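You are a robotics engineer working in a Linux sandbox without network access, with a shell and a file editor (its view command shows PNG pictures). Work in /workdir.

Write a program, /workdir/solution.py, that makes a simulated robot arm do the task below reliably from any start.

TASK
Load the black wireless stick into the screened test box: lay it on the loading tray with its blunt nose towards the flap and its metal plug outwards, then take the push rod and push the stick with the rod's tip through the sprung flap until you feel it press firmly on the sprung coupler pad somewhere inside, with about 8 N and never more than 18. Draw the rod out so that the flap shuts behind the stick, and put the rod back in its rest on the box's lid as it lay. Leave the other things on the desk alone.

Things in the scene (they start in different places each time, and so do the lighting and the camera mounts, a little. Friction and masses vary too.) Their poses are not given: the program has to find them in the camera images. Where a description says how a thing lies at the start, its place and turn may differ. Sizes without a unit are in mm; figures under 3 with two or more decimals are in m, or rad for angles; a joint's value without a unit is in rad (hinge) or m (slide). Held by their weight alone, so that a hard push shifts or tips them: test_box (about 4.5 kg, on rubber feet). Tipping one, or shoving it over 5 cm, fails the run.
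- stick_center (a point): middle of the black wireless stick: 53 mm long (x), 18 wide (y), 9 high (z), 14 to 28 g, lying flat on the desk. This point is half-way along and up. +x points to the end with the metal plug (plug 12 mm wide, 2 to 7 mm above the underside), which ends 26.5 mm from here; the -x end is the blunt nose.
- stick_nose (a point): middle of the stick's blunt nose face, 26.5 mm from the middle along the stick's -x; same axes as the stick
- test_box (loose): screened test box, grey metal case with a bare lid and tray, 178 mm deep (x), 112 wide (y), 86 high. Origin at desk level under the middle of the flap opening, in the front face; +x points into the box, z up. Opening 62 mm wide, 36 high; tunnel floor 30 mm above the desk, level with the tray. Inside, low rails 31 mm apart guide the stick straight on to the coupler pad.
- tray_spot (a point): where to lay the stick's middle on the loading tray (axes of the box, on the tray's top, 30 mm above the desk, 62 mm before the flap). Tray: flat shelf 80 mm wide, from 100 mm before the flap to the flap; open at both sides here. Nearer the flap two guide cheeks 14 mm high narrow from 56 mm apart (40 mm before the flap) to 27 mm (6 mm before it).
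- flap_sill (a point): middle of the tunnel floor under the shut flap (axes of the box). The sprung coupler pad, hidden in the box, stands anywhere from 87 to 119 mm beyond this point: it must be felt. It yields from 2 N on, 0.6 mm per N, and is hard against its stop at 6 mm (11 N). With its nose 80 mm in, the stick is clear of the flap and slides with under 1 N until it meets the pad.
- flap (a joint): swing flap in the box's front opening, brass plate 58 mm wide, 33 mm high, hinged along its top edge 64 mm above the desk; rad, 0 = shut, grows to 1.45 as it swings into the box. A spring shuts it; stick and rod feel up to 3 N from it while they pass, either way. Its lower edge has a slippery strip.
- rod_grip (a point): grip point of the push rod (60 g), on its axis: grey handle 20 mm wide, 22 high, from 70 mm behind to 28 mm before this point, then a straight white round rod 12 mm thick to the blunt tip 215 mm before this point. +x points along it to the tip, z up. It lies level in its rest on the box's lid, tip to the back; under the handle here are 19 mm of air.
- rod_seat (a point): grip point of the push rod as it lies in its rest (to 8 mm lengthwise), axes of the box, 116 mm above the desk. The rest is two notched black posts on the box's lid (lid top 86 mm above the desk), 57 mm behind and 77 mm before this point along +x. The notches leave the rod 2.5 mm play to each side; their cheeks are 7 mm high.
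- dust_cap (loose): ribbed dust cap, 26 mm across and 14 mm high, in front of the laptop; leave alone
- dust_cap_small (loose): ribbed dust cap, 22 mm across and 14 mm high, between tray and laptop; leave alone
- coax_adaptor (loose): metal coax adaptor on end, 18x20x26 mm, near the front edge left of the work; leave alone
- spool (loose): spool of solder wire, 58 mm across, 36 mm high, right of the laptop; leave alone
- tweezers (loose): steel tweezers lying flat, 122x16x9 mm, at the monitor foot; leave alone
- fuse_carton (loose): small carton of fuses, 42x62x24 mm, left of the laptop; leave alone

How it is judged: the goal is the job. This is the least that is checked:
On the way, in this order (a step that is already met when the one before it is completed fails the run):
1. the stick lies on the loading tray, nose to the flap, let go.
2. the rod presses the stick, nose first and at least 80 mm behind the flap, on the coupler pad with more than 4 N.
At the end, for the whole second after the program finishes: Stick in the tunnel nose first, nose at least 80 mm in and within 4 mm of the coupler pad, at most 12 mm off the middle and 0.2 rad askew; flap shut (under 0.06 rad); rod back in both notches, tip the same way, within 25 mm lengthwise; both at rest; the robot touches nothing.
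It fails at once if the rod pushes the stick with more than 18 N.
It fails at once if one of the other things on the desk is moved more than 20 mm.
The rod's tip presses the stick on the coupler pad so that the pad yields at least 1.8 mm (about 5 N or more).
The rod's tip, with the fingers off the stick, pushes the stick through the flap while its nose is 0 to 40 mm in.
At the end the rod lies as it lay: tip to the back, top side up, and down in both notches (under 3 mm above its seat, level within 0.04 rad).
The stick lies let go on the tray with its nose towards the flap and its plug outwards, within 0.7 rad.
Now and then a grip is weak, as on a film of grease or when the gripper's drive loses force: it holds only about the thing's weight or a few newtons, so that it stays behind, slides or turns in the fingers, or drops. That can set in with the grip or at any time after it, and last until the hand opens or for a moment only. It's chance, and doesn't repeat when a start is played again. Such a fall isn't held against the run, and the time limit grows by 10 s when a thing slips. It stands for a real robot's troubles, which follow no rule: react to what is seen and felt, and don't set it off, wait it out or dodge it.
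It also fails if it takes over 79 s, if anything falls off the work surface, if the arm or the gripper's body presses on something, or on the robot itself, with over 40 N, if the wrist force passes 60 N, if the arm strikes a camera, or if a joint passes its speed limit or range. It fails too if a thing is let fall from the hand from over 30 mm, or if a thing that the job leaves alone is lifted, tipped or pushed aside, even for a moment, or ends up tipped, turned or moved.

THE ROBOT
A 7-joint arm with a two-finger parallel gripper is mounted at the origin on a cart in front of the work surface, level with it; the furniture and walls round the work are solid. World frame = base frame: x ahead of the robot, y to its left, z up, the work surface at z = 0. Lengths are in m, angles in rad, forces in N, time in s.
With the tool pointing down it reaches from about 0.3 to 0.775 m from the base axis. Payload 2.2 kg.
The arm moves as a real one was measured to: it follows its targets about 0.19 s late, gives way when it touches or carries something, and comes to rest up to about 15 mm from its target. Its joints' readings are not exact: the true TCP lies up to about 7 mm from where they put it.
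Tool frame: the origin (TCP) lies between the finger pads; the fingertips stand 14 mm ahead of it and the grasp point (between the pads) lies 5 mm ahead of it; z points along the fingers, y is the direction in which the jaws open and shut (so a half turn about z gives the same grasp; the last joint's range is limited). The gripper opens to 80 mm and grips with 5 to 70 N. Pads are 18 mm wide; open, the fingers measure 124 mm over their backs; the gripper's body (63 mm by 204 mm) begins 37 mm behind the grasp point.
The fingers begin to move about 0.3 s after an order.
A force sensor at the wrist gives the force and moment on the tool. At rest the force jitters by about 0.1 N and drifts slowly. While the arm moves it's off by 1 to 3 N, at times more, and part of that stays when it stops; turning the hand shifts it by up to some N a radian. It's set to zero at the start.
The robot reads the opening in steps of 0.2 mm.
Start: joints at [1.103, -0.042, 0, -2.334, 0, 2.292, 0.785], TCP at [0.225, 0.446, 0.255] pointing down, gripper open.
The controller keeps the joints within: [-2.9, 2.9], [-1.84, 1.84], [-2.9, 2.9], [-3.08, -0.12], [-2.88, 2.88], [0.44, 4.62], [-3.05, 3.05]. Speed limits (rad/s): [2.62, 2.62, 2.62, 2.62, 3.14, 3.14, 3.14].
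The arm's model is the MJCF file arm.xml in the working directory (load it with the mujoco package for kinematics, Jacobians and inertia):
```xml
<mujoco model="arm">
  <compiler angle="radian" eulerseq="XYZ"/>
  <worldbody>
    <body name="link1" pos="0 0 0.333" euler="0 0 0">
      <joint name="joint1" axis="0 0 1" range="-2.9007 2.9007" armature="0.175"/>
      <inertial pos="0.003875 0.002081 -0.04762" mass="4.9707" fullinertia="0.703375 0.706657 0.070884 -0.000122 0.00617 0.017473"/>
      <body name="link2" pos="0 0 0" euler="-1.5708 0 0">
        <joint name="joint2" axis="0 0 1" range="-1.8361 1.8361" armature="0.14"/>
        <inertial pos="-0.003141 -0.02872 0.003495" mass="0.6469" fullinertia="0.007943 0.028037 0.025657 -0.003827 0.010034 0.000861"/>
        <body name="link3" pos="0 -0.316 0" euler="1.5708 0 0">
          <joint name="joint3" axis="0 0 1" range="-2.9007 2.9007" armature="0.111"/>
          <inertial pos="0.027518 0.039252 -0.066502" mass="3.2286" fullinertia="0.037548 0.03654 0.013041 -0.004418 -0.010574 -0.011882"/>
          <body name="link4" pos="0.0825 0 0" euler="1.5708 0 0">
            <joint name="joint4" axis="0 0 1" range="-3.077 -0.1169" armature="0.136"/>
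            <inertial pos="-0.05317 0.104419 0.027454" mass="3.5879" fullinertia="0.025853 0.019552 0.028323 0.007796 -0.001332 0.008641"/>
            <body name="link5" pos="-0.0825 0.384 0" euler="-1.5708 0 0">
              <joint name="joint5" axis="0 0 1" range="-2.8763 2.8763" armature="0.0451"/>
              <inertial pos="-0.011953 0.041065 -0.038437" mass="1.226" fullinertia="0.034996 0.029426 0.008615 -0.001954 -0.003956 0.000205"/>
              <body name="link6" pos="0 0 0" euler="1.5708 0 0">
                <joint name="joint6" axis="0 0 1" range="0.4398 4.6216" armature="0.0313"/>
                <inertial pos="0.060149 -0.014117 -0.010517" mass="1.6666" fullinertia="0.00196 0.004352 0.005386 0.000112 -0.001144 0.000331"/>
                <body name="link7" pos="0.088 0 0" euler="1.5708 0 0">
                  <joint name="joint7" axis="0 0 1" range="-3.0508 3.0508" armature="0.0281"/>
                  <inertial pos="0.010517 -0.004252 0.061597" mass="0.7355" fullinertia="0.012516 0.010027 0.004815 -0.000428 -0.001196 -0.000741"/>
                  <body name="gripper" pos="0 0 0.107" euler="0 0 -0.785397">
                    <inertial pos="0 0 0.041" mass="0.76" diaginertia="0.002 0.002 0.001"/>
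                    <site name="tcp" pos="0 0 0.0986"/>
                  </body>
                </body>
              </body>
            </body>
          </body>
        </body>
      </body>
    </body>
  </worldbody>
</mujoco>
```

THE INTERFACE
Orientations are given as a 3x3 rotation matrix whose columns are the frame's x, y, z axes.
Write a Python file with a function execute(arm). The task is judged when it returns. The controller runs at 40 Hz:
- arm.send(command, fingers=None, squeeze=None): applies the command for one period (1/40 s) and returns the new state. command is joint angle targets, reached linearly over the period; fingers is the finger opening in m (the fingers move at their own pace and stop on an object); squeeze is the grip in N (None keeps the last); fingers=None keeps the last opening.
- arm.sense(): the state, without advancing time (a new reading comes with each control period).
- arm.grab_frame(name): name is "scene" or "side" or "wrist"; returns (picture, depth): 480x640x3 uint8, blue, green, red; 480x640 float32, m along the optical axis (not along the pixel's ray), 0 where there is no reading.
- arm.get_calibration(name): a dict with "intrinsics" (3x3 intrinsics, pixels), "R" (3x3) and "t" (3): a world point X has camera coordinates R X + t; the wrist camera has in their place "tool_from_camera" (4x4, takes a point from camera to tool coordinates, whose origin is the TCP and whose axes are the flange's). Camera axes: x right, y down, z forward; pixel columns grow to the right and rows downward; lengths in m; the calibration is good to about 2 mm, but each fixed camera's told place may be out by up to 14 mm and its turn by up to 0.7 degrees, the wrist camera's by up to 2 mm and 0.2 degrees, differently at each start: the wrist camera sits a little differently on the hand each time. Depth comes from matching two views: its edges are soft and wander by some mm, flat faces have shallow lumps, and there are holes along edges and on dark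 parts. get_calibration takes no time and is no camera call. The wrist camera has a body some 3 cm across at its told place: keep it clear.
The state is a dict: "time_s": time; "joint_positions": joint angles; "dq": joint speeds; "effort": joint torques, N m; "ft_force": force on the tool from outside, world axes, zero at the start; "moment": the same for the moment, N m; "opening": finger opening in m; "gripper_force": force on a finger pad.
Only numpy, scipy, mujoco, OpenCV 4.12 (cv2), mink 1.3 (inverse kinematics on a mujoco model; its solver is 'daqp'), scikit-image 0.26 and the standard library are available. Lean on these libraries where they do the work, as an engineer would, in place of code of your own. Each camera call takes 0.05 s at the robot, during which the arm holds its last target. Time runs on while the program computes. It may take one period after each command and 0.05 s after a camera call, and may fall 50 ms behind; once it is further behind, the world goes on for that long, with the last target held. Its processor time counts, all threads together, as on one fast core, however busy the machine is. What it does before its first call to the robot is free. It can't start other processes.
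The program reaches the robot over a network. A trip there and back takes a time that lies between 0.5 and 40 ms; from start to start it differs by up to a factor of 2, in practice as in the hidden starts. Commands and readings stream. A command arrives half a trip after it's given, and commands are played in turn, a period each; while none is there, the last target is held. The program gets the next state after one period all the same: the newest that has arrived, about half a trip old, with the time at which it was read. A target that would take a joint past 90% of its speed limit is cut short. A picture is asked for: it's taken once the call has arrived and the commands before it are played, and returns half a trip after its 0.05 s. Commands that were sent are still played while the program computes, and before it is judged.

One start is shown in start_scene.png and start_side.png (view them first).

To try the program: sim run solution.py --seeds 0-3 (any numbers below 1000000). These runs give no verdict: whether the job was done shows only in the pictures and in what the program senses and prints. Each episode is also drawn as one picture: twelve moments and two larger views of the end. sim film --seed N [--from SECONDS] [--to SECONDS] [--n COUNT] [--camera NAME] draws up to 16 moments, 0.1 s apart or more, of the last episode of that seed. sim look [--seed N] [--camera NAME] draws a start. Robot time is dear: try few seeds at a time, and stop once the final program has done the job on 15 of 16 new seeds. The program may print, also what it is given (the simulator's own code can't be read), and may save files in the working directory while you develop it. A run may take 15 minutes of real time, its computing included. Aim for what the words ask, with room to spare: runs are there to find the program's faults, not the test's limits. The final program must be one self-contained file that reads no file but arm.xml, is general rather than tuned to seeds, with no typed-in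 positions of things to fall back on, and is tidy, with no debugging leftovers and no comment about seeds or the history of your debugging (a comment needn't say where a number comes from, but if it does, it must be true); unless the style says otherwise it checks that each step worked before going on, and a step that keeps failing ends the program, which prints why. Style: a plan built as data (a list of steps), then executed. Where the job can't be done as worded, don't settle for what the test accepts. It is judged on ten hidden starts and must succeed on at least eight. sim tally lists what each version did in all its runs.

View /workdir/start_scene.png

View /workdir/start_side.png

```bash
cd /workdir; ls -la; sim --help; sim run --help; sim look --help; sim film --help; nproc; python -V
```

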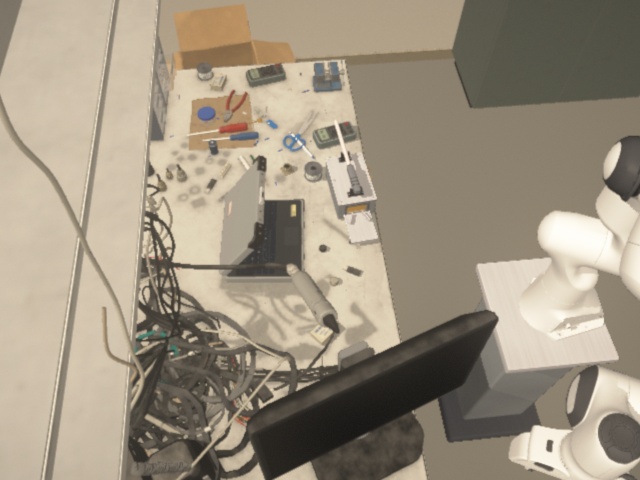

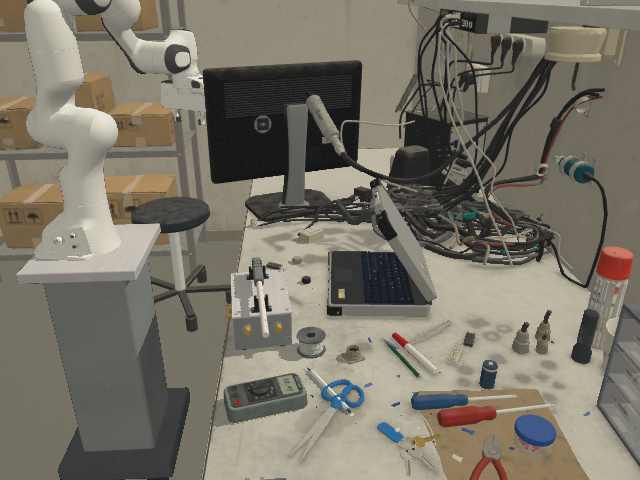

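```text
total 844
drwxr-xr-x  3 agent agent   4096 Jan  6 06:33 .
drwxr-xr-x 23 root  root    4096 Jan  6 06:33 ..
-rw-r--r--  1 agent agent   2538 Jan  1  1970 arm.xml
drwxr-xr-x  2 agent agent   4096 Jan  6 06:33 pics
-rw-r--r--  1 agent agent 386053 Jan  1  1970 start_scene.png
-rw-r--r--  1 agent agent 455217 Jan  1  1970 start_side.png
usage: sim [-h] {run,look,film,tally} ...

positional arguments:
  {run,look,film,tally}

options:
  -h, --help            show this help message and exit
usage: sim run [-h] [--seeds SEEDS] [--film] program

positional arguments:
  program

options:
  -h, --help     show this help message and exit
  --seeds SEEDS
  --film
usage: sim look [-h] [--seed SEED] [--camera CAMERA]

options:
  -h, --help       show this help message and exit
  --seed SEED
  --camera CAMERA
usage: sim film [-h] [--seed SEED] [--from START] [--to STOP] [--n N]
                [--camera CAMERA]

options:
  -h, --help       show this help message and exit
  --seed SEED
  --from START
  --to STOP
  --n N
  --camera CAMERA
4
Python 3.13.15
```

```bash
cd /workdir; ls pics; sim look --seed 1; sim look --seed 2 --camera wrist; sim look --seed 3 --camera scene; sim tally; ls pics; cat arm.xml | head -5
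```

```text
picture: /workdir/pics/look_1.png
picture: /workdir/pics/look_2.png
picture: /workdir/pics/look_3.png
no runs yet
look_1.png
look_2.png
look_3.png
<mujoco model="arm">
  <compiler angle="radian" eulerseq="XYZ"/>
  <worldbody>
    <body name="link1" pos="0 0 0.333" euler="0 0 0">
      <joint name="joint1" axis="0 0 1" range="-2.9007 2.9007" armature="0.175"/>
```

View /workdir/pics/look_1.png

View /workdir/pics/look_2.png

View /workdir/pics/look_3.png

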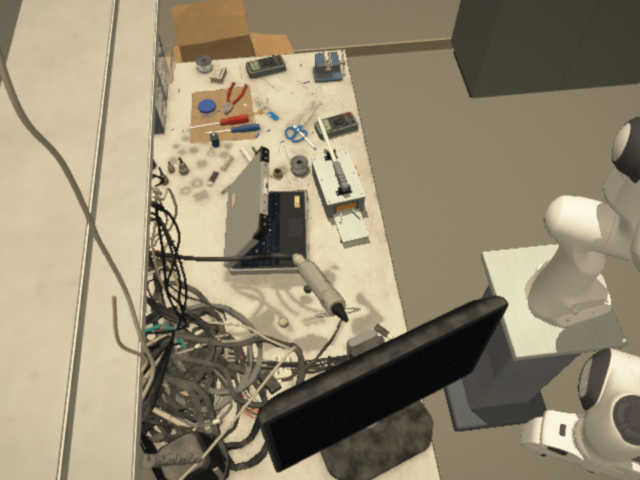

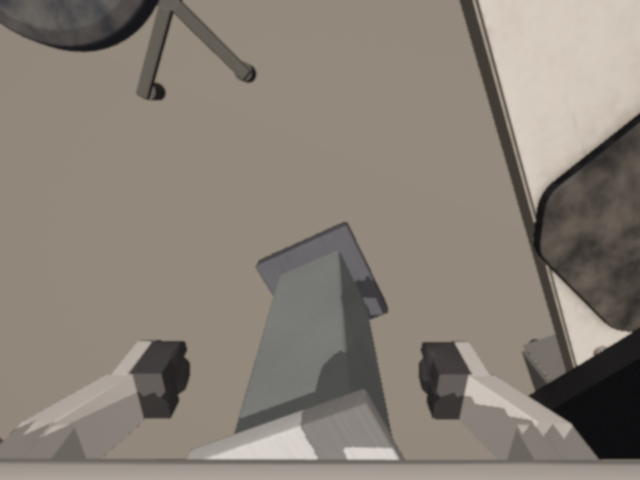

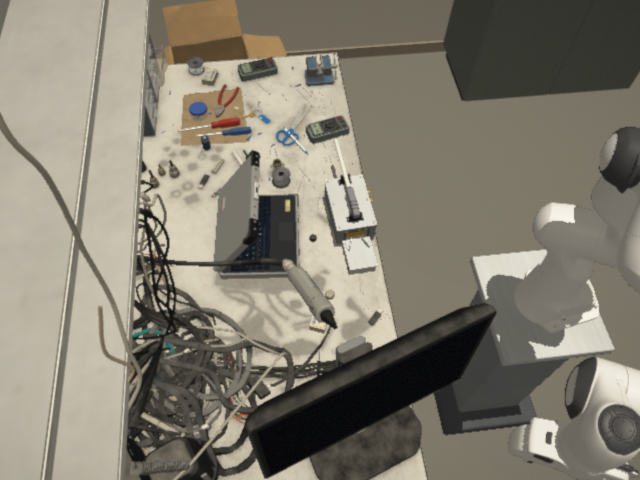

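```bash
cd /workdir; mkdir -p dev data; cat > dev/p0.py <<'E'
import numpy as np, pickle, time, os
def execute(arm):
    d={}
    for n in ("scene","side","wrist"):
        d[n]=(arm.grab_frame(n),arm.get_calibration(n))
    d['s']=arm.sense()
    k=len([f for f in os.listdir('/workdir/data') if f.startswith('p0')])
    pickle.dump(d,open('/workdir/data/p0_%d_%d.pkl'%(k,os.getpid()),'wb'))
    print(d['s']); 
    for n in ("scene","side","wrist"): print(d[n][1])
E
time sim run dev/p0.py --seeds 0-3; ls data pics
```

```text
seed 0: ran (1.5 s)
  peaks (forces smoothed over 0.04 s; joint_speed as a share of its limit): {'wrist_N': 0.03, 'joint_speed': 0.0}
  printed:
    {'time_s': 0.1917, 'joint_positions': array([ 1.10289282e+00, -4.24845203e-02, -7.47736275e-05, -2.33353297e+00,
           -1.11744033e-06,  2.29269470e+00,  7.85400904e-01]), 'dq': array([-7.15306394e-04,  7.59258460e-05, -5.52909807e-04,  1.68505608e-03,
           -1.82225597e-03,  4.39345044e-04, -6.13555293e-04]), 'effort': array([ 1.81743398e-02, -2.65461573e+01, -1.86631119e-02,  2.06495882e+01,
            4.75742218e-01,  2.22611627e+00, -2.13631829e-02]), 'ft_force': array([0.06980155, 0.05907422, 0.03202678]), 'moment': array([ 0.00133759,  0.00070104, -0.00017953]), 'gripper_force': 0.0, 'opening': 0.080442}
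    {'intrinsics': array([[562.43413451,   0.        , 314.17827289],
           [  0.        , 562.43413451, 235.17266483],
           [  0.        ,   0.        ,   1.        ]]), 'R': array([[-0.98512628,  0.17172742, -0.00599138],
           [ 0.14767144,  0.82826929, -0.54052116],
           [-0.08785982, -0.53336636, -0.84130909]]), 't': array([0.60741692, 0.16027823, 1.53696289])}
    {'intrinsics': array([[548.12738409,   0.        , 317.47671946],
           [  0.        , 548.12738409, 240.56074257],
           [  0.        ,   0.        ,   1.        ]]), 'R': array([[ 0.9985899 , -0.04596891, -0.02655321],
           [-0.04323332, -0.41393307, -0.9092801 ],
           [ 0.03080736,  0.9091459 , -0.41533677]]), 't': array([-0.60366133,  0.01580397,  1.543026  ])}
    {'intrinsics': array([[332.65361142,   0.        , 321.90583889],
           [  0.        , 332.65361142, 235.25123893],
           [  0.        ,   0.        ,   1.        ]]), 'tool_from_camera': array([[ 2.61577551e-04, -9.32636566e-01, -3.60817082e-01,
             7.88229102e-02],
           [ 9.99999706e-01, -1.59953968e-05,  7.66303426e-04,
             7.28107549e-03],
           [-7.20454009e-04, -3.60817176e-01,  9.32636288e-01,
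            -8.00812936e-02],
           [ 0.00000000e+00,  0.00000000e+00,  0.00000000e+00,
             1.00000000e+00]])}
seed 1: ran (1.48 s)
  peaks (forces smoothed over 0.04 s; joint_speed as a share of its limit): {'wrist_N': 0.03, 'joint_speed': 0.0}
  printed:
    {'time_s': 0.1833, 'joint_positions': array([ 1.10289375e+00, -4.24847874e-02, -7.36706371e-05, -2.33353180e+00,
           -5.15338216e-07,  2.29269334e+00,  7.85399723e-01]), 'dq': array([-0.00030199,  0.00061879,  0.00077565,  0.00183306, -0.00084489,
           -0.00201181, -0.00046318]), 'effort': array([ 2.29379677e-02, -2.65483769e+01, -3.03287620e-02,  2.06596354e+01,
            4.70502485e-01,  2.21822275e+00, -2.32388739e-02]), 'ft_force': array([0.0632212 , 0.07546708, 0.10136895]), 'moment': array([-0.00448749,  0.00433961,  0.00417057]), 'gripper_force': 0.0, 'opening': 0.080442}
    {'intrinsics': array([[562.43413451,   0.        , 314.17827289],
           [  0.        , 562.43413451, 235.17266483],
           [  0.        ,   0.        ,   1.        ]]), 'R': array([[-0.99321546,  0.11625993, -0.00258408],
           [ 0.09980048,  0.8407744 , -0.53210739],
           [-0.05969014, -0.52875518, -0.84667293]]), 't': array([0.65784256, 0.15329087, 1.52960392])}
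    {'intrinsics': array([[548.12738409,   0.        , 317.47671946],
           [  0.        , 548.12738409, 240.56074257],
           [  0.        ,   0.        ,   1.        ]]), 'R': array([[ 0.99941868, -0.03149899, -0.01304261],
           [-0.02579487, -0.44850683, -0.8934071 ],
           [ 0.02229173,  0.89322418, -0.44905862]]), 't': array([-0.60950145, -0.02935855,  1.55338097])}
    {'intrinsics': array([[332.65361142,   0.        , 321.90583889],
           [  0.        , 332.65361142, 235.25123893],
           [  0.        ,   0.        ,   1.        ]]), 'tool_from_camera': array([[ 2.61577551e-04, -9.32636566e-01, -3.60817082e-01,
             7.88224437e-02],
           [ 9.99999706e-01, -1.59953968e-05,  7.66303426e-04,
             7.28400582e-03],
           [-7.20454009e-04, -3.60817176e-01,  9.32636288e-01,
            -8.00799217e-02],
           [ 0.00000000e+00,  0.00000000e+00,  0.00000000e+00,
             1.00000000e+00]])}
seed 2: ran (1.51 s)
  peaks (forces smoothed over 0.04 s; joint_speed as a share of its limit): {'wrist_N': 0.03, 'joint_speed': 0.0}
  printed:
    {'time_s': 0.2, 'joint_positions': array([ 1.10289207e+00, -4.24851813e-02, -7.30646855e-05, -2.33353470e+00,
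            6.63632938e-07,  2.29269635e+00,  7.85400999e-01]), 'dq': array([-2.07922903e-03,  9.68697278e-04, -3.17230579e-04,  1.12840891e-05,
           -1.43851732e-03,  3.10260248e-05,  4.37303689e-04]), 'effort': array([ 2.28450238e-02, -2.65644655e+01, -1.77270410e-02,  2.06552827e+01,
            4.76629212e-01,  2.22166084e+00, -2.74149415e-02]), 'ft_force': array([-0.13262612, -0.14470267, -0.24512627]), 'moment': array([-0.00528437, -0.00379761, -0.00051661]), 'gripper_force': 0.0, 'opening': 0.080442}
    {'intrinsics': array([[562.43413451,   0.        , 314.17827289],
           [  0.        , 562.43413451, 235.17266483],
           [  0.        ,   0.        ,   1.        ]]), 'R': array([[-0.99257618,  0.12156875,  0.00368411],
           [ 0.10096203,  0.8404616 , -0.53238235],
           [-0.06781741, -0.52805809, -0.84649599]]), 't': array([0.62062309, 0.17098318, 1.53013405])}
    {'intrinsics': array([[548.12738409,   0.        , 317.47671946],
           [  0.        , 548.12738409, 240.56074257],
           [  0.        ,   0.        ,   1.        ]]), 'R': array([[ 0.99920103, -0.03849145, -0.01075677],
           [-0.02565085, -0.41123767, -0.91116717],
           [ 0.03064856,  0.9107151 , -0.41189644]]), 't': array([-0.62815029,  0.03220708,  1.54721741])}
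    {'intrinsics': array([[332.65361142,   0.        , 321.90583889],
           [  0.        , 332.65361142, 235.25123893],
           [  0.        ,   0.        ,   1.        ]]), 'tool_from_camera': array([[ 2.61577551e-04, -9.32636566e-01, -3.60817082e-01,
             7.88252919e-02],
           [ 9.99999706e-01, -1.59953968e-05,  7.66303426e-04,
             7.28799703e-03],
           [-7.20454009e-04, -3.60817176e-01,  9.32636288e-01,
            -8.00782335e-02],
           [ 0.00000000e+00,  0.00000000e+00,  0.00000000e+00,
             1.00000000e+00]])}
seed 3: ran (1.48 s)
  peaks (forces smoothed over 0.04 s; joint_speed as a share of its limit): {'wrist_N': 0.03, 'joint_speed': 0.0}
  printed:
    {'time_s': 0.1833, 'joint_positions': array([ 1.10289329e+00, -4.24840154e-02, -7.40219245e-05, -2.33353194e+00,
            1.21957037e-06,  2.29269565e+00,  7.85400280e-01]), 'dq': array([-0.00023938,  0.00020623, -0.00055476,  0.00038736, -0.00204534,
           -0.00118643,  0.00107901]), 'effort': array([ 2.73592116e-02, -2.65578167e+01, -1.48157627e-02,  2.06548171e+01,
            4.65933145e-01,  2.22403912e+00, -1.49627599e-02]), 'ft_force': array([ 0.08714456, -0.25619644,  0.05610119]), 'moment': array([ 0.00041802, -0.00962221,  0.00877878]), 'gripper_force': 0.0, 'opening': 0.080442}
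    {'intrinsics': array([[562.43413451,   0.        , 314.17827289],
           [  0.        , 562.43413451, 235.17266483],
           [  0.        ,   0.        ,   1.        ]]), 'R': array([[-0.99315445,  0.11651959,  0.00821131],
           [ 0.0936581 ,  0.83635798, -0.54012359],
           [-0.06980258, -0.53565709, -0.84154565]]), 't': array([0.62819894, 0.17944546, 1.54129852])}
    {'intrinsics': array([[548.12738409,   0.        , 317.47671946],
           [  0.        , 548.12738409, 240.56074257],
           [  0.        ,   0.        ,   1.        ]]), 'R': array([[ 0.99881697, -0.03968588,  0.02810151],
           [ 0.00786563, -0.43842799, -0.8987319 ],
           [ 0.04798745,  0.89788971, -0.43759716]]), 't': array([-0.62953524, -0.03510651,  1.53528558])}
    {'intrinsics': array([[332.65361142,   0.        , 321.90583889],
           [  0.        , 332.65361142, 235.25123893],
           [  0.        ,   0.        ,   1.        ]]), 'tool_from_camera': array([[ 2.61577551e-04, -9.32636566e-01, -3.60817082e-01,
             7.88229767e-02],
           [ 9.99999706e-01, -1.59953968e-05,  7.66303426e-04,
             7.28309662e-03],
           [-7.20454009e-04, -3.60817176e-01,  9.32636288e-01,
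            -8.00803697e-02],
           [ 0.00000000e+00,  0.00000000e+00,  0.00000000e+00,
             1.00000000e+00]])}
4 run
data:
p0_0_959.pkl
p0_1_957.pkl
p0_2_956.pkl
p0_3_955.pkl

pics:
look_1.png
look_2.png
look_3.png

real	0m11.821s
user	0m0.068s
sys	0m0.008s
```

```bash
cd /workdir; python -c "import matplotlib" ; cat > dev/u.py <<'E'
import numpy as np, cv2, pickle, glob
def cloud(dep,K,R,t):
    v,u=np.mgrid[:480,:640]
    P=np.stack([(u-K[0,2])/K[0,0]*dep,(v-K[1,2])/K[1,1]*dep,dep],-1)
    return (P-t)@R
def topview(P,C,x0=0.1,x1=0.9,y0=-0.5,y1=0.7,res=0.00125,zmax=0.6,r=1):
    # image: right = -y, up = +x
    W=int((y1-y0)/res);H=int((x1-x0)/res)
    im=np.zeros((H,W,3),np.uint8);hm=np.zeros((H,W,3),np.uint8)
    m=(P[:,2]>-0.05)&(P[:,2]<zmax);P=P[m];C=C[m]
    o=np.argsort(P[:,2]);P=P[o];C=C[o]
    col=cv2.applyColorMap(np.clip(P[:,2]/zmax*255,0,255).astype(np.uint8)[:,None],cv2.COLORMAP_TURBO)[:,0]
    for p,c,k in zip(P,C,col):
        pt=(int((y1-p[1])/res),int((x1-p[0])/res))
        cv2.circle(im,pt,r,c.tolist(),-1);cv2.circle(hm,pt,r,k.tolist(),-1)
    for a in (im,hm):
        for x in np.arange(np.ceil(x0*10)/10,x1,0.1):
            cv2.line(a,(0,int((x1-x)/res)),(W,int((x1-x)/res)),(255,255,255),1);cv2.putText(a,'%.1f'%x,(0,int((x1-x)/res)),0,.45,(0,255,255))
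        for y in np.arange(np.ceil(y0*10)/10,y1,0.1):
            cv2.line(a,(int((y1-y)/res),0),(int((y1-y)/res),H),(255,255,255),1);cv2.putText(a,'%.1f'%y,(int((y1-y)/res),12),0,.45,(0,255,255))
    return im,hm
E
cat > dev/a0.py <<'E'
from u import *
for i,f in enumerate(sorted(glob.glob('/workdir/data/p0*'))):
    d=pickle.load(open(f,'rb'));Ps=[];Cs=[]
    for n in('scene','side'):
        (im,dep),c=d[n];P=cloud(dep,c['intrinsics'],c['R'],c['t']);Ps.append(P[dep>0]);Cs.append(im[dep>0]);print(n,-c['R'].T@c['t'])
    a,b=topview(np.vstack(Ps),np.vstack(Cs));cv2.imwrite('/workdir/pics/top%d.png'%i,np.vstack([a,b]))
E
cd dev; python a0.py
```

View /workdir/pics/top0.png

```text
scene [0.72938317 0.60342224 1.37834135]
side [ 0.57376229 -1.41988364  0.66338049]
scene [0.71467866 0.60232936 1.38883745]
side [ 0.55539217 -1.41889246  0.65797616]
scene [0.70252261 0.58884648 1.38399432]
side [ 0.58105457 -1.4200079   0.65988251]
scene [0.70975114 0.58270062 1.38333389]
side [ 0.5559568  -1.42404364  0.63921652]
Traceback (most recent call last):
  File "<string>", line 1, in <module>
    import matplotlib
ModuleNotFoundError: No module named 'matplotlib'
```

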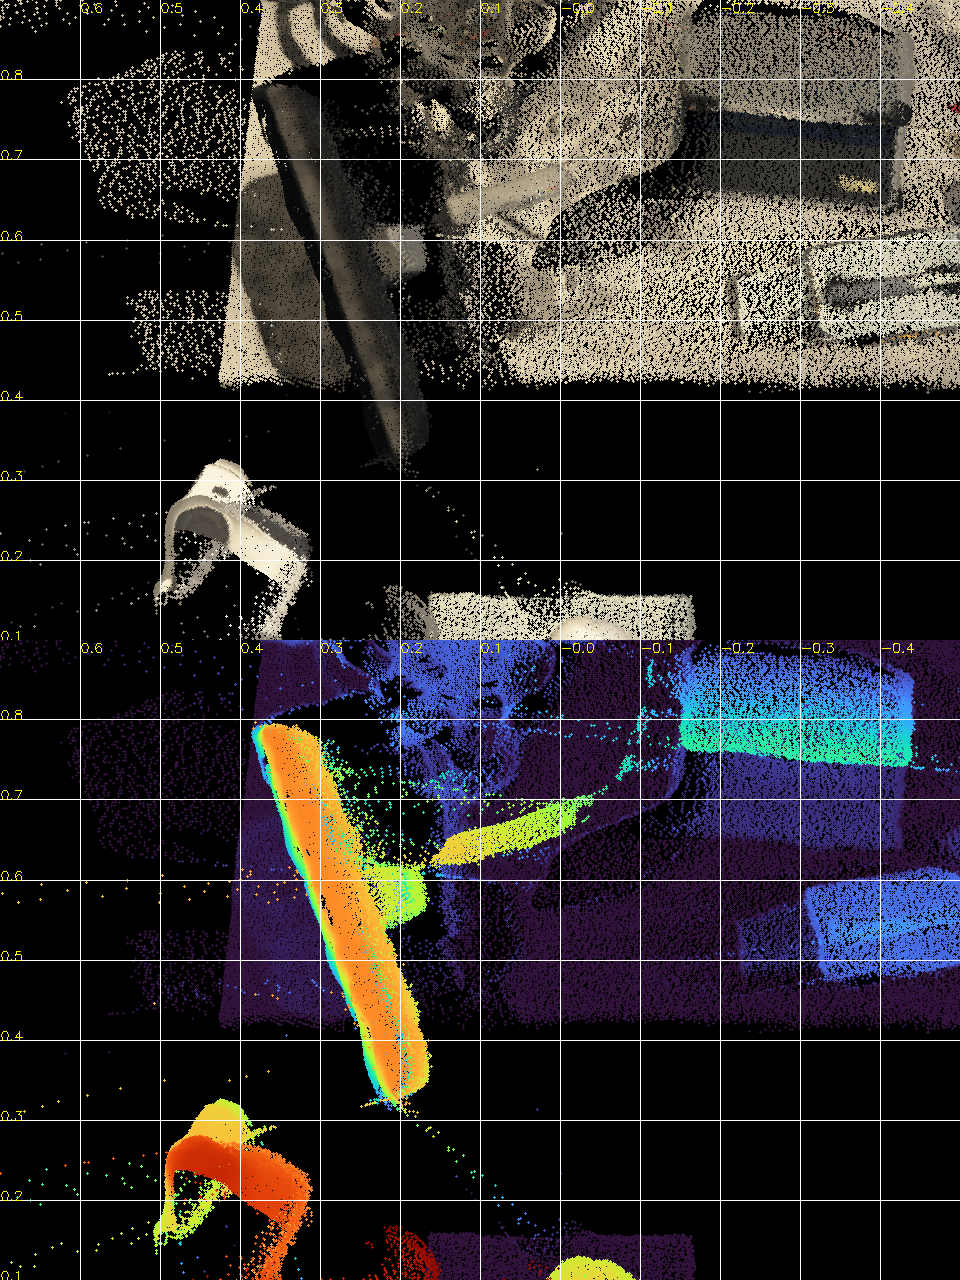

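```bash
cd /workdir; cat > dev/a0.py <<'E'
from u import *
o=[]
for i,f in enumerate(sorted(glob.glob('/workdir/data/p0*'))):
    d=pickle.load(open(f,'rb'));Ps=[];Cs=[]
    for n in('scene','side'):
        (im,dep),c=d[n];P=cloud(dep,c['intrinsics'],c['R'],c['t']);Ps.append(P[dep>0]);Cs.append(im[dep>0])
    a,b=topview(np.vstack(Ps),np.vstack(Cs),0.28,0.8,-0.7,0.3,res=0.00125,r=2,zmax=0.5);o.append(np.hstack([a,b]))
cv2.imwrite('/workdir/pics/top.png',np.vstack(o))
E
cd dev; python a0.py; cd ..; for s in 4 5 6 7 8 9 10 11 12 13 14 15; do sim look --seed $s --camera scene >/dev/null; done; python -c "
import cv2,numpy as np
L=[cv2.resize(cv2.imread('pics/look_%d.png'%s)[100:380,260:440],None,fx=1.6,fy=1.6) for s in range(4,16)]
cv2.imwrite('pics/m.png',np.vstack([np.hstack(L[:6]),np.hstack(L[6:])]))"
```

View /workdir/pics/top.png

View /workdir/pics/m.png

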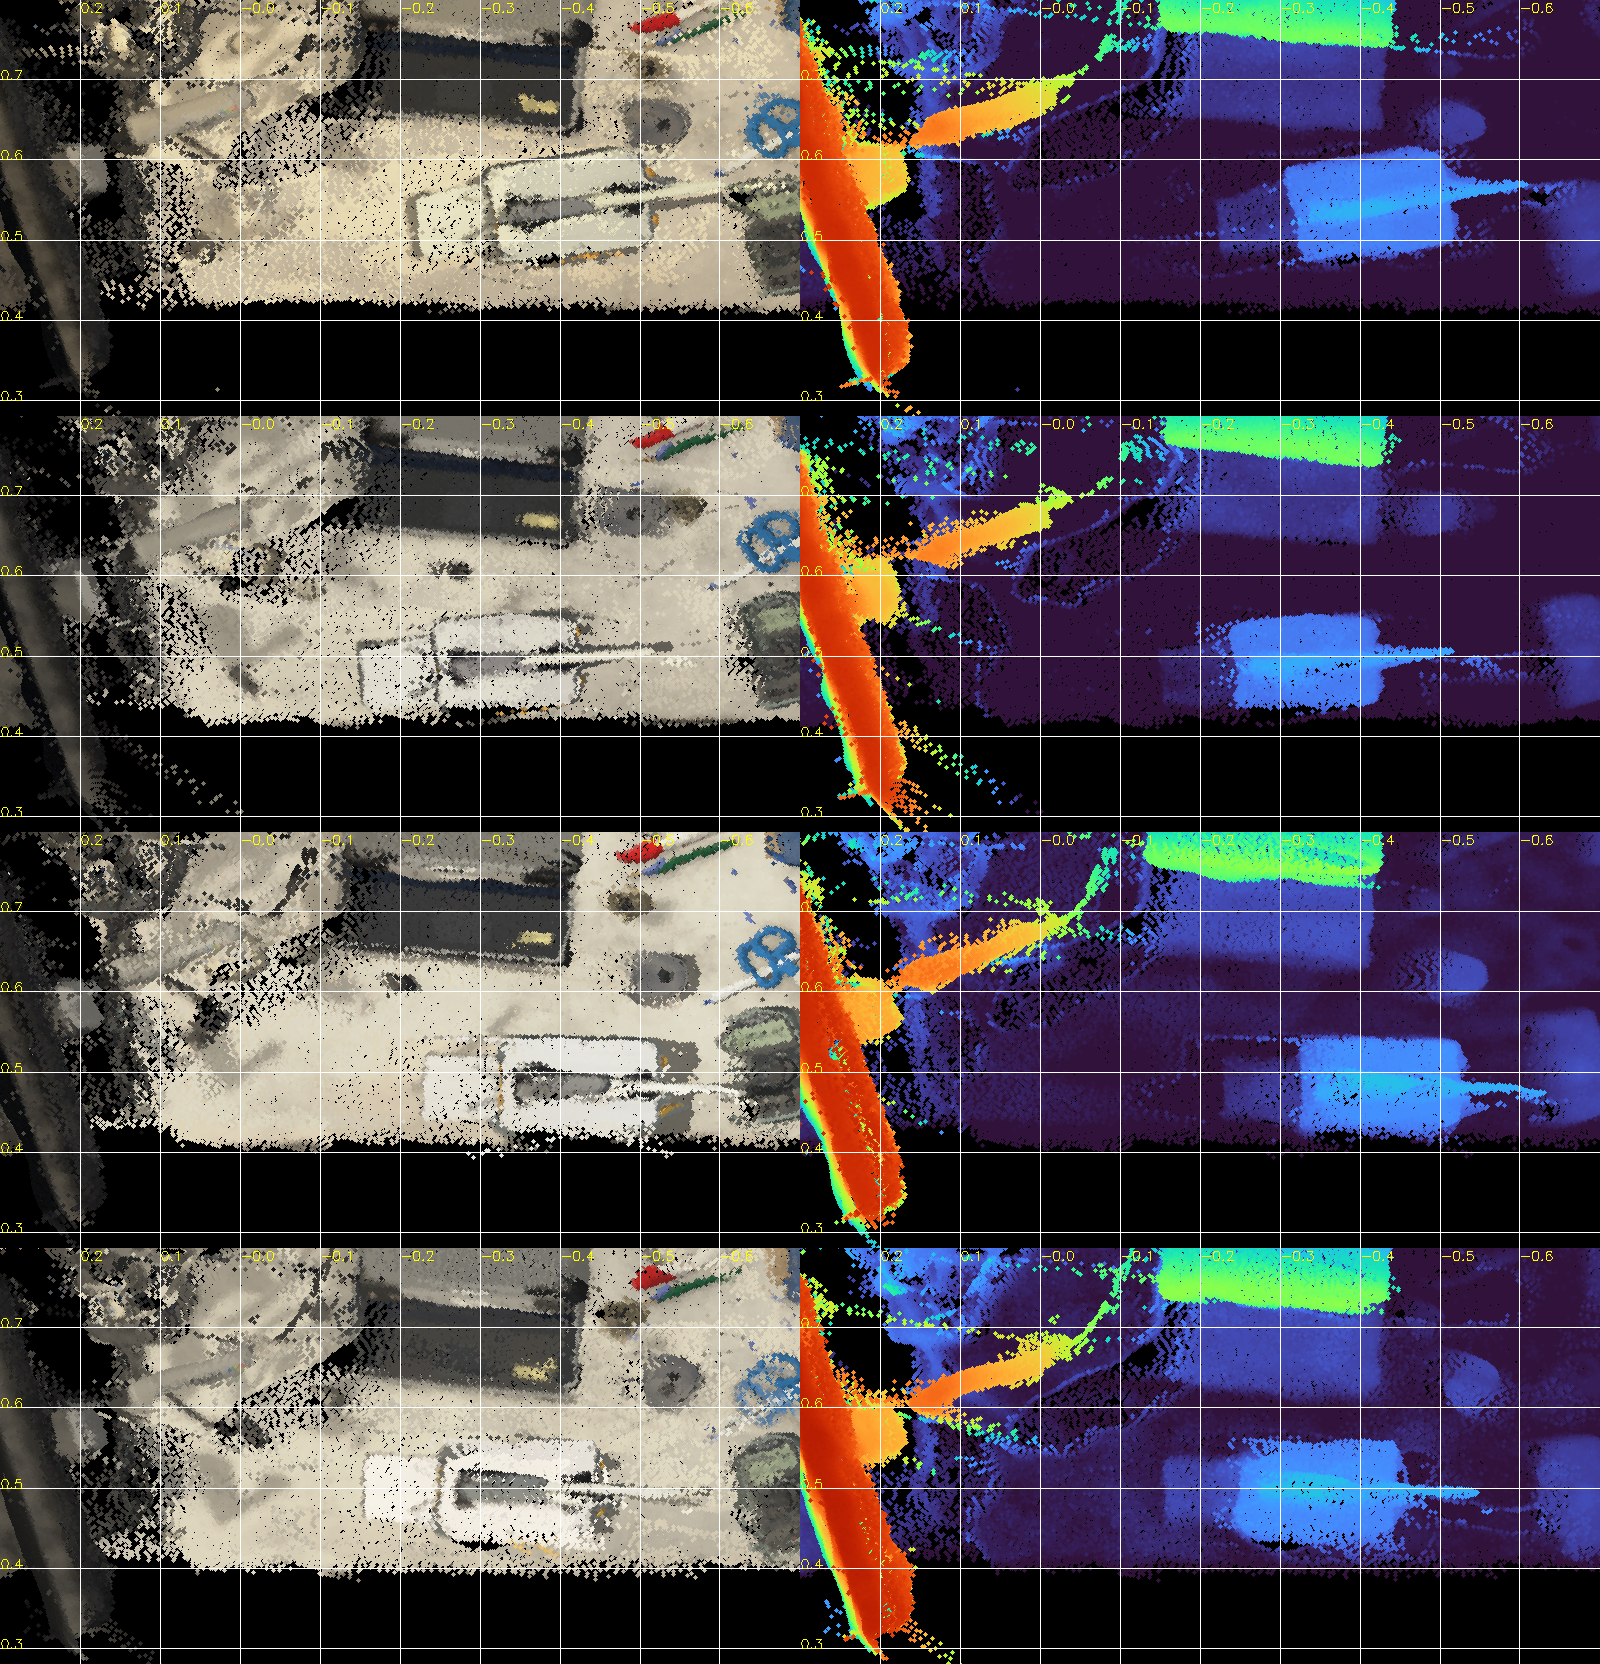

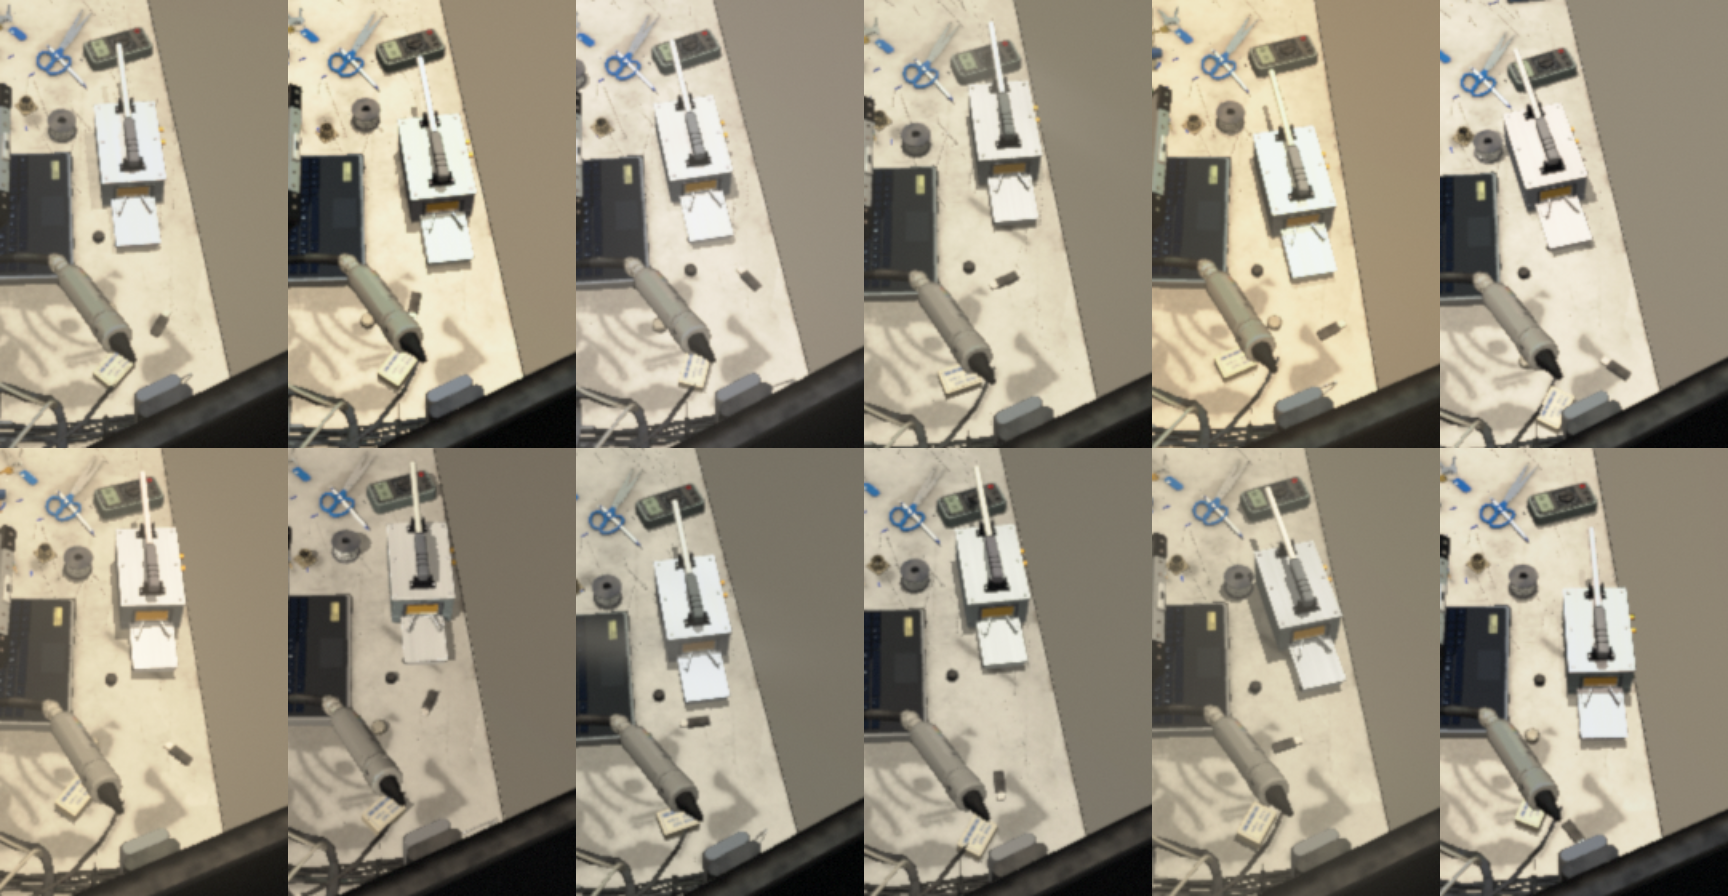

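```bash
cd /workdir; cat > dev/k.py <<'E'
import numpy as np, mujoco, mink
from scipy.spatial.transform import Rotation as Rot
M=mujoco.MjModel.from_xml_path('/workdir/arm.xml');D=mujoco.MjData(M)
def fk(q):
    D.qpos[:]=q;mujoco.mj_kinematics(M,D);T=np.eye(4);T[:3,:3]=D.site_xmat[0].reshape(3,3);T[:3,3]=D.site_xpos[0];return T
def jac(q):
    D.qpos[:]=q;mujoco.mj_kinematics(M,D);mujoco.mj_comPos(M,D);J=np.zeros((6,7));mujoco.mj_jacSite(M,D,J[:3],J[3:],0);return J
def down(p,yaw,pitch=0):
    T=np.eye(4);T[:3,:3]=Rot.from_euler('ZYX',[yaw,pitch,np.pi]).as_matrix();T[:3,3]=p;return T
def ik(T,q,q3=0):
    q=np.array(q,float);q[2]=q3
    for i in range(60):
        C=fk(q);e=np.r_[T[:3,3]-C[:3,3],Rot.from_matrix(T[:3,:3]@C[:3,:3].T).as_rotvec()]
        if np.abs(e).max()<1e-6:break
        J=jac(q);J[:,2]=0;d=J.T@np.linalg.solve(J@J.T+1e-5*np.eye(6),e);q+=d*min(1,0.3/np.abs(d).max())
    return q
E
cat > dev/a1.py <<'E'
from u import *
from k import *
for i,f in enumerate(sorted(glob.glob('/workdir/data/p0*'))):
    d=pickle.load(open(f,'rb'))
    for n in('scene','side'):
        (im,dep),c=d[n];P=cloud(dep,c['intrinsics'],c['R'],c['t'])
        g=cv2.dilate(dep,np.ones((3,3)))-cv2.erode(dep,np.ones((3,3)))
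        P=P[(dep>0)&(g<0.03)]
        m=(P[:,0]>0.33)&(P[:,0]<0.55)&(P[:,1]>0.1)&(P[:,1]<0.33)&(P[:,2]>0.06)
        print(n,np.percentile(P[m,2],[1,50,99.5]))
        if i==0:
          for x in np.arange(0.3,0.7,0.04):
            s=''
            for z in np.arange(0.03,0.5,0.05):
                m=(abs(P[:,0]-x)<0.02)&(abs(P[:,2]-z-0.025)<0.025)&(P[:,1]>-0.1)&(P[:,1]<0.35)
                s+=' %6.3f'%np.percentile(P[m,1],3) if m.sum()>5 else '   -   '
            print('%.2f'%x,s)
q0=np.array([1.103,-0.042,0,-2.334,0,2.292,0.785]);print(fk(q0))
for T in [down([0.14,0.28,0.55],1.1),down([0.33,-0.1,0.55],0.3),down([0.5,-0.2,0.25],1.57),down([0.5,-0.08,0.2],1.57)]:print(ik(T,q0).round(2))
E
cd dev; python a1.py
```

```text
scene [0.15887445 0.38702016 0.44668966]
0.30    -      -      -      -      -      -      -      -      -      -   
0.34    -      -     0.232  0.228  0.224  0.220  0.217  0.209  0.196   -   
0.38    -      -     0.239  0.235  0.229  0.228  0.226  0.219  0.196   -   
0.42    -      -     0.243  0.243  0.245  0.243  0.234  0.231  0.209   -   
0.46    -      -     0.263  0.259  0.255  0.255  0.255  0.250  0.222   -   
0.50    -      -     0.278  0.275  0.272  0.273  0.269  0.262  0.235   -   
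0.54    -      -      -     0.292  0.290  0.289  0.261  0.246  0.249   -   
0.58    -      -     0.306  0.308  0.303  0.202  0.204  0.255  0.265   -   
0.62   0.126   -     0.327  0.316  0.316  0.313  0.116  0.138  0.276   -   
0.66   0.120   -     0.340  0.335  0.335  0.017  0.053  0.288  0.294   -   
side [0.13038155 0.30394456 0.43160659]
0.30    -      -      -      -      -      -      -      -      -      -   
0.34    -      -     0.176  0.176  0.178  0.171  0.165  0.174   -      -   
0.38    -     0.200  0.173  0.173  0.176  0.167  0.166  0.169   -      -   
0.42    -      -     0.185  0.181  0.181  0.180  0.177  0.176  0.195   -   
0.46    -     0.224  0.207  0.204  0.197  0.190  0.183  0.189  0.203   -   
0.50    -     0.232  0.221  0.217  0.212  0.205  0.203  0.202   -      -   
0.54   0.129  0.229  0.196  0.197  0.180  0.179  0.218  0.219   -      -   
0.58   0.142  0.193  0.183  0.179  0.175  0.168  0.181  0.231   -      -   
0.62   0.105  0.267  0.193  0.193  0.182  0.173  0.074  0.251   -      -   
0.66   0.103  0.291  0.269  0.262   -    -0.016  0.035  0.266   -      -   
scene [0.15019873 0.37979676 0.44171351]
side [0.11631082 0.2771416  0.42157245]
scene [0.15140989 0.38425977 0.4444819 ]
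side [0.14007972 0.29428704 0.4455195 ]
scene [0.17472998 0.40873001 0.45971586]
side [0.11120184 0.32217176 0.44290926]
[[ 4.50565803e-01  8.92743220e-01 -6.55136075e-06  2.25466749e-01]
 [ 8.92743220e-01 -4.50565803e-01  3.30972334e-06  4.46302769e-01]
 [ 2.91395142e-09 -7.33993105e-06 -1.00000000e+00  2.54992736e-01]
 [ 0.00000000e+00  0.00000000e+00  0.00000000e+00  1.00000000e+00]]
[ 1.11 -0.72  0.   -2.16 -0.    1.44  0.79]
[-0.29 -0.62  0.   -2.1  -0.    1.48  0.19]
[-0.38  0.07  0.   -2.21 -0.    2.28 -1.17]
[-0.16  0.07  0.   -2.36 -0.    2.43 -0.94]
```

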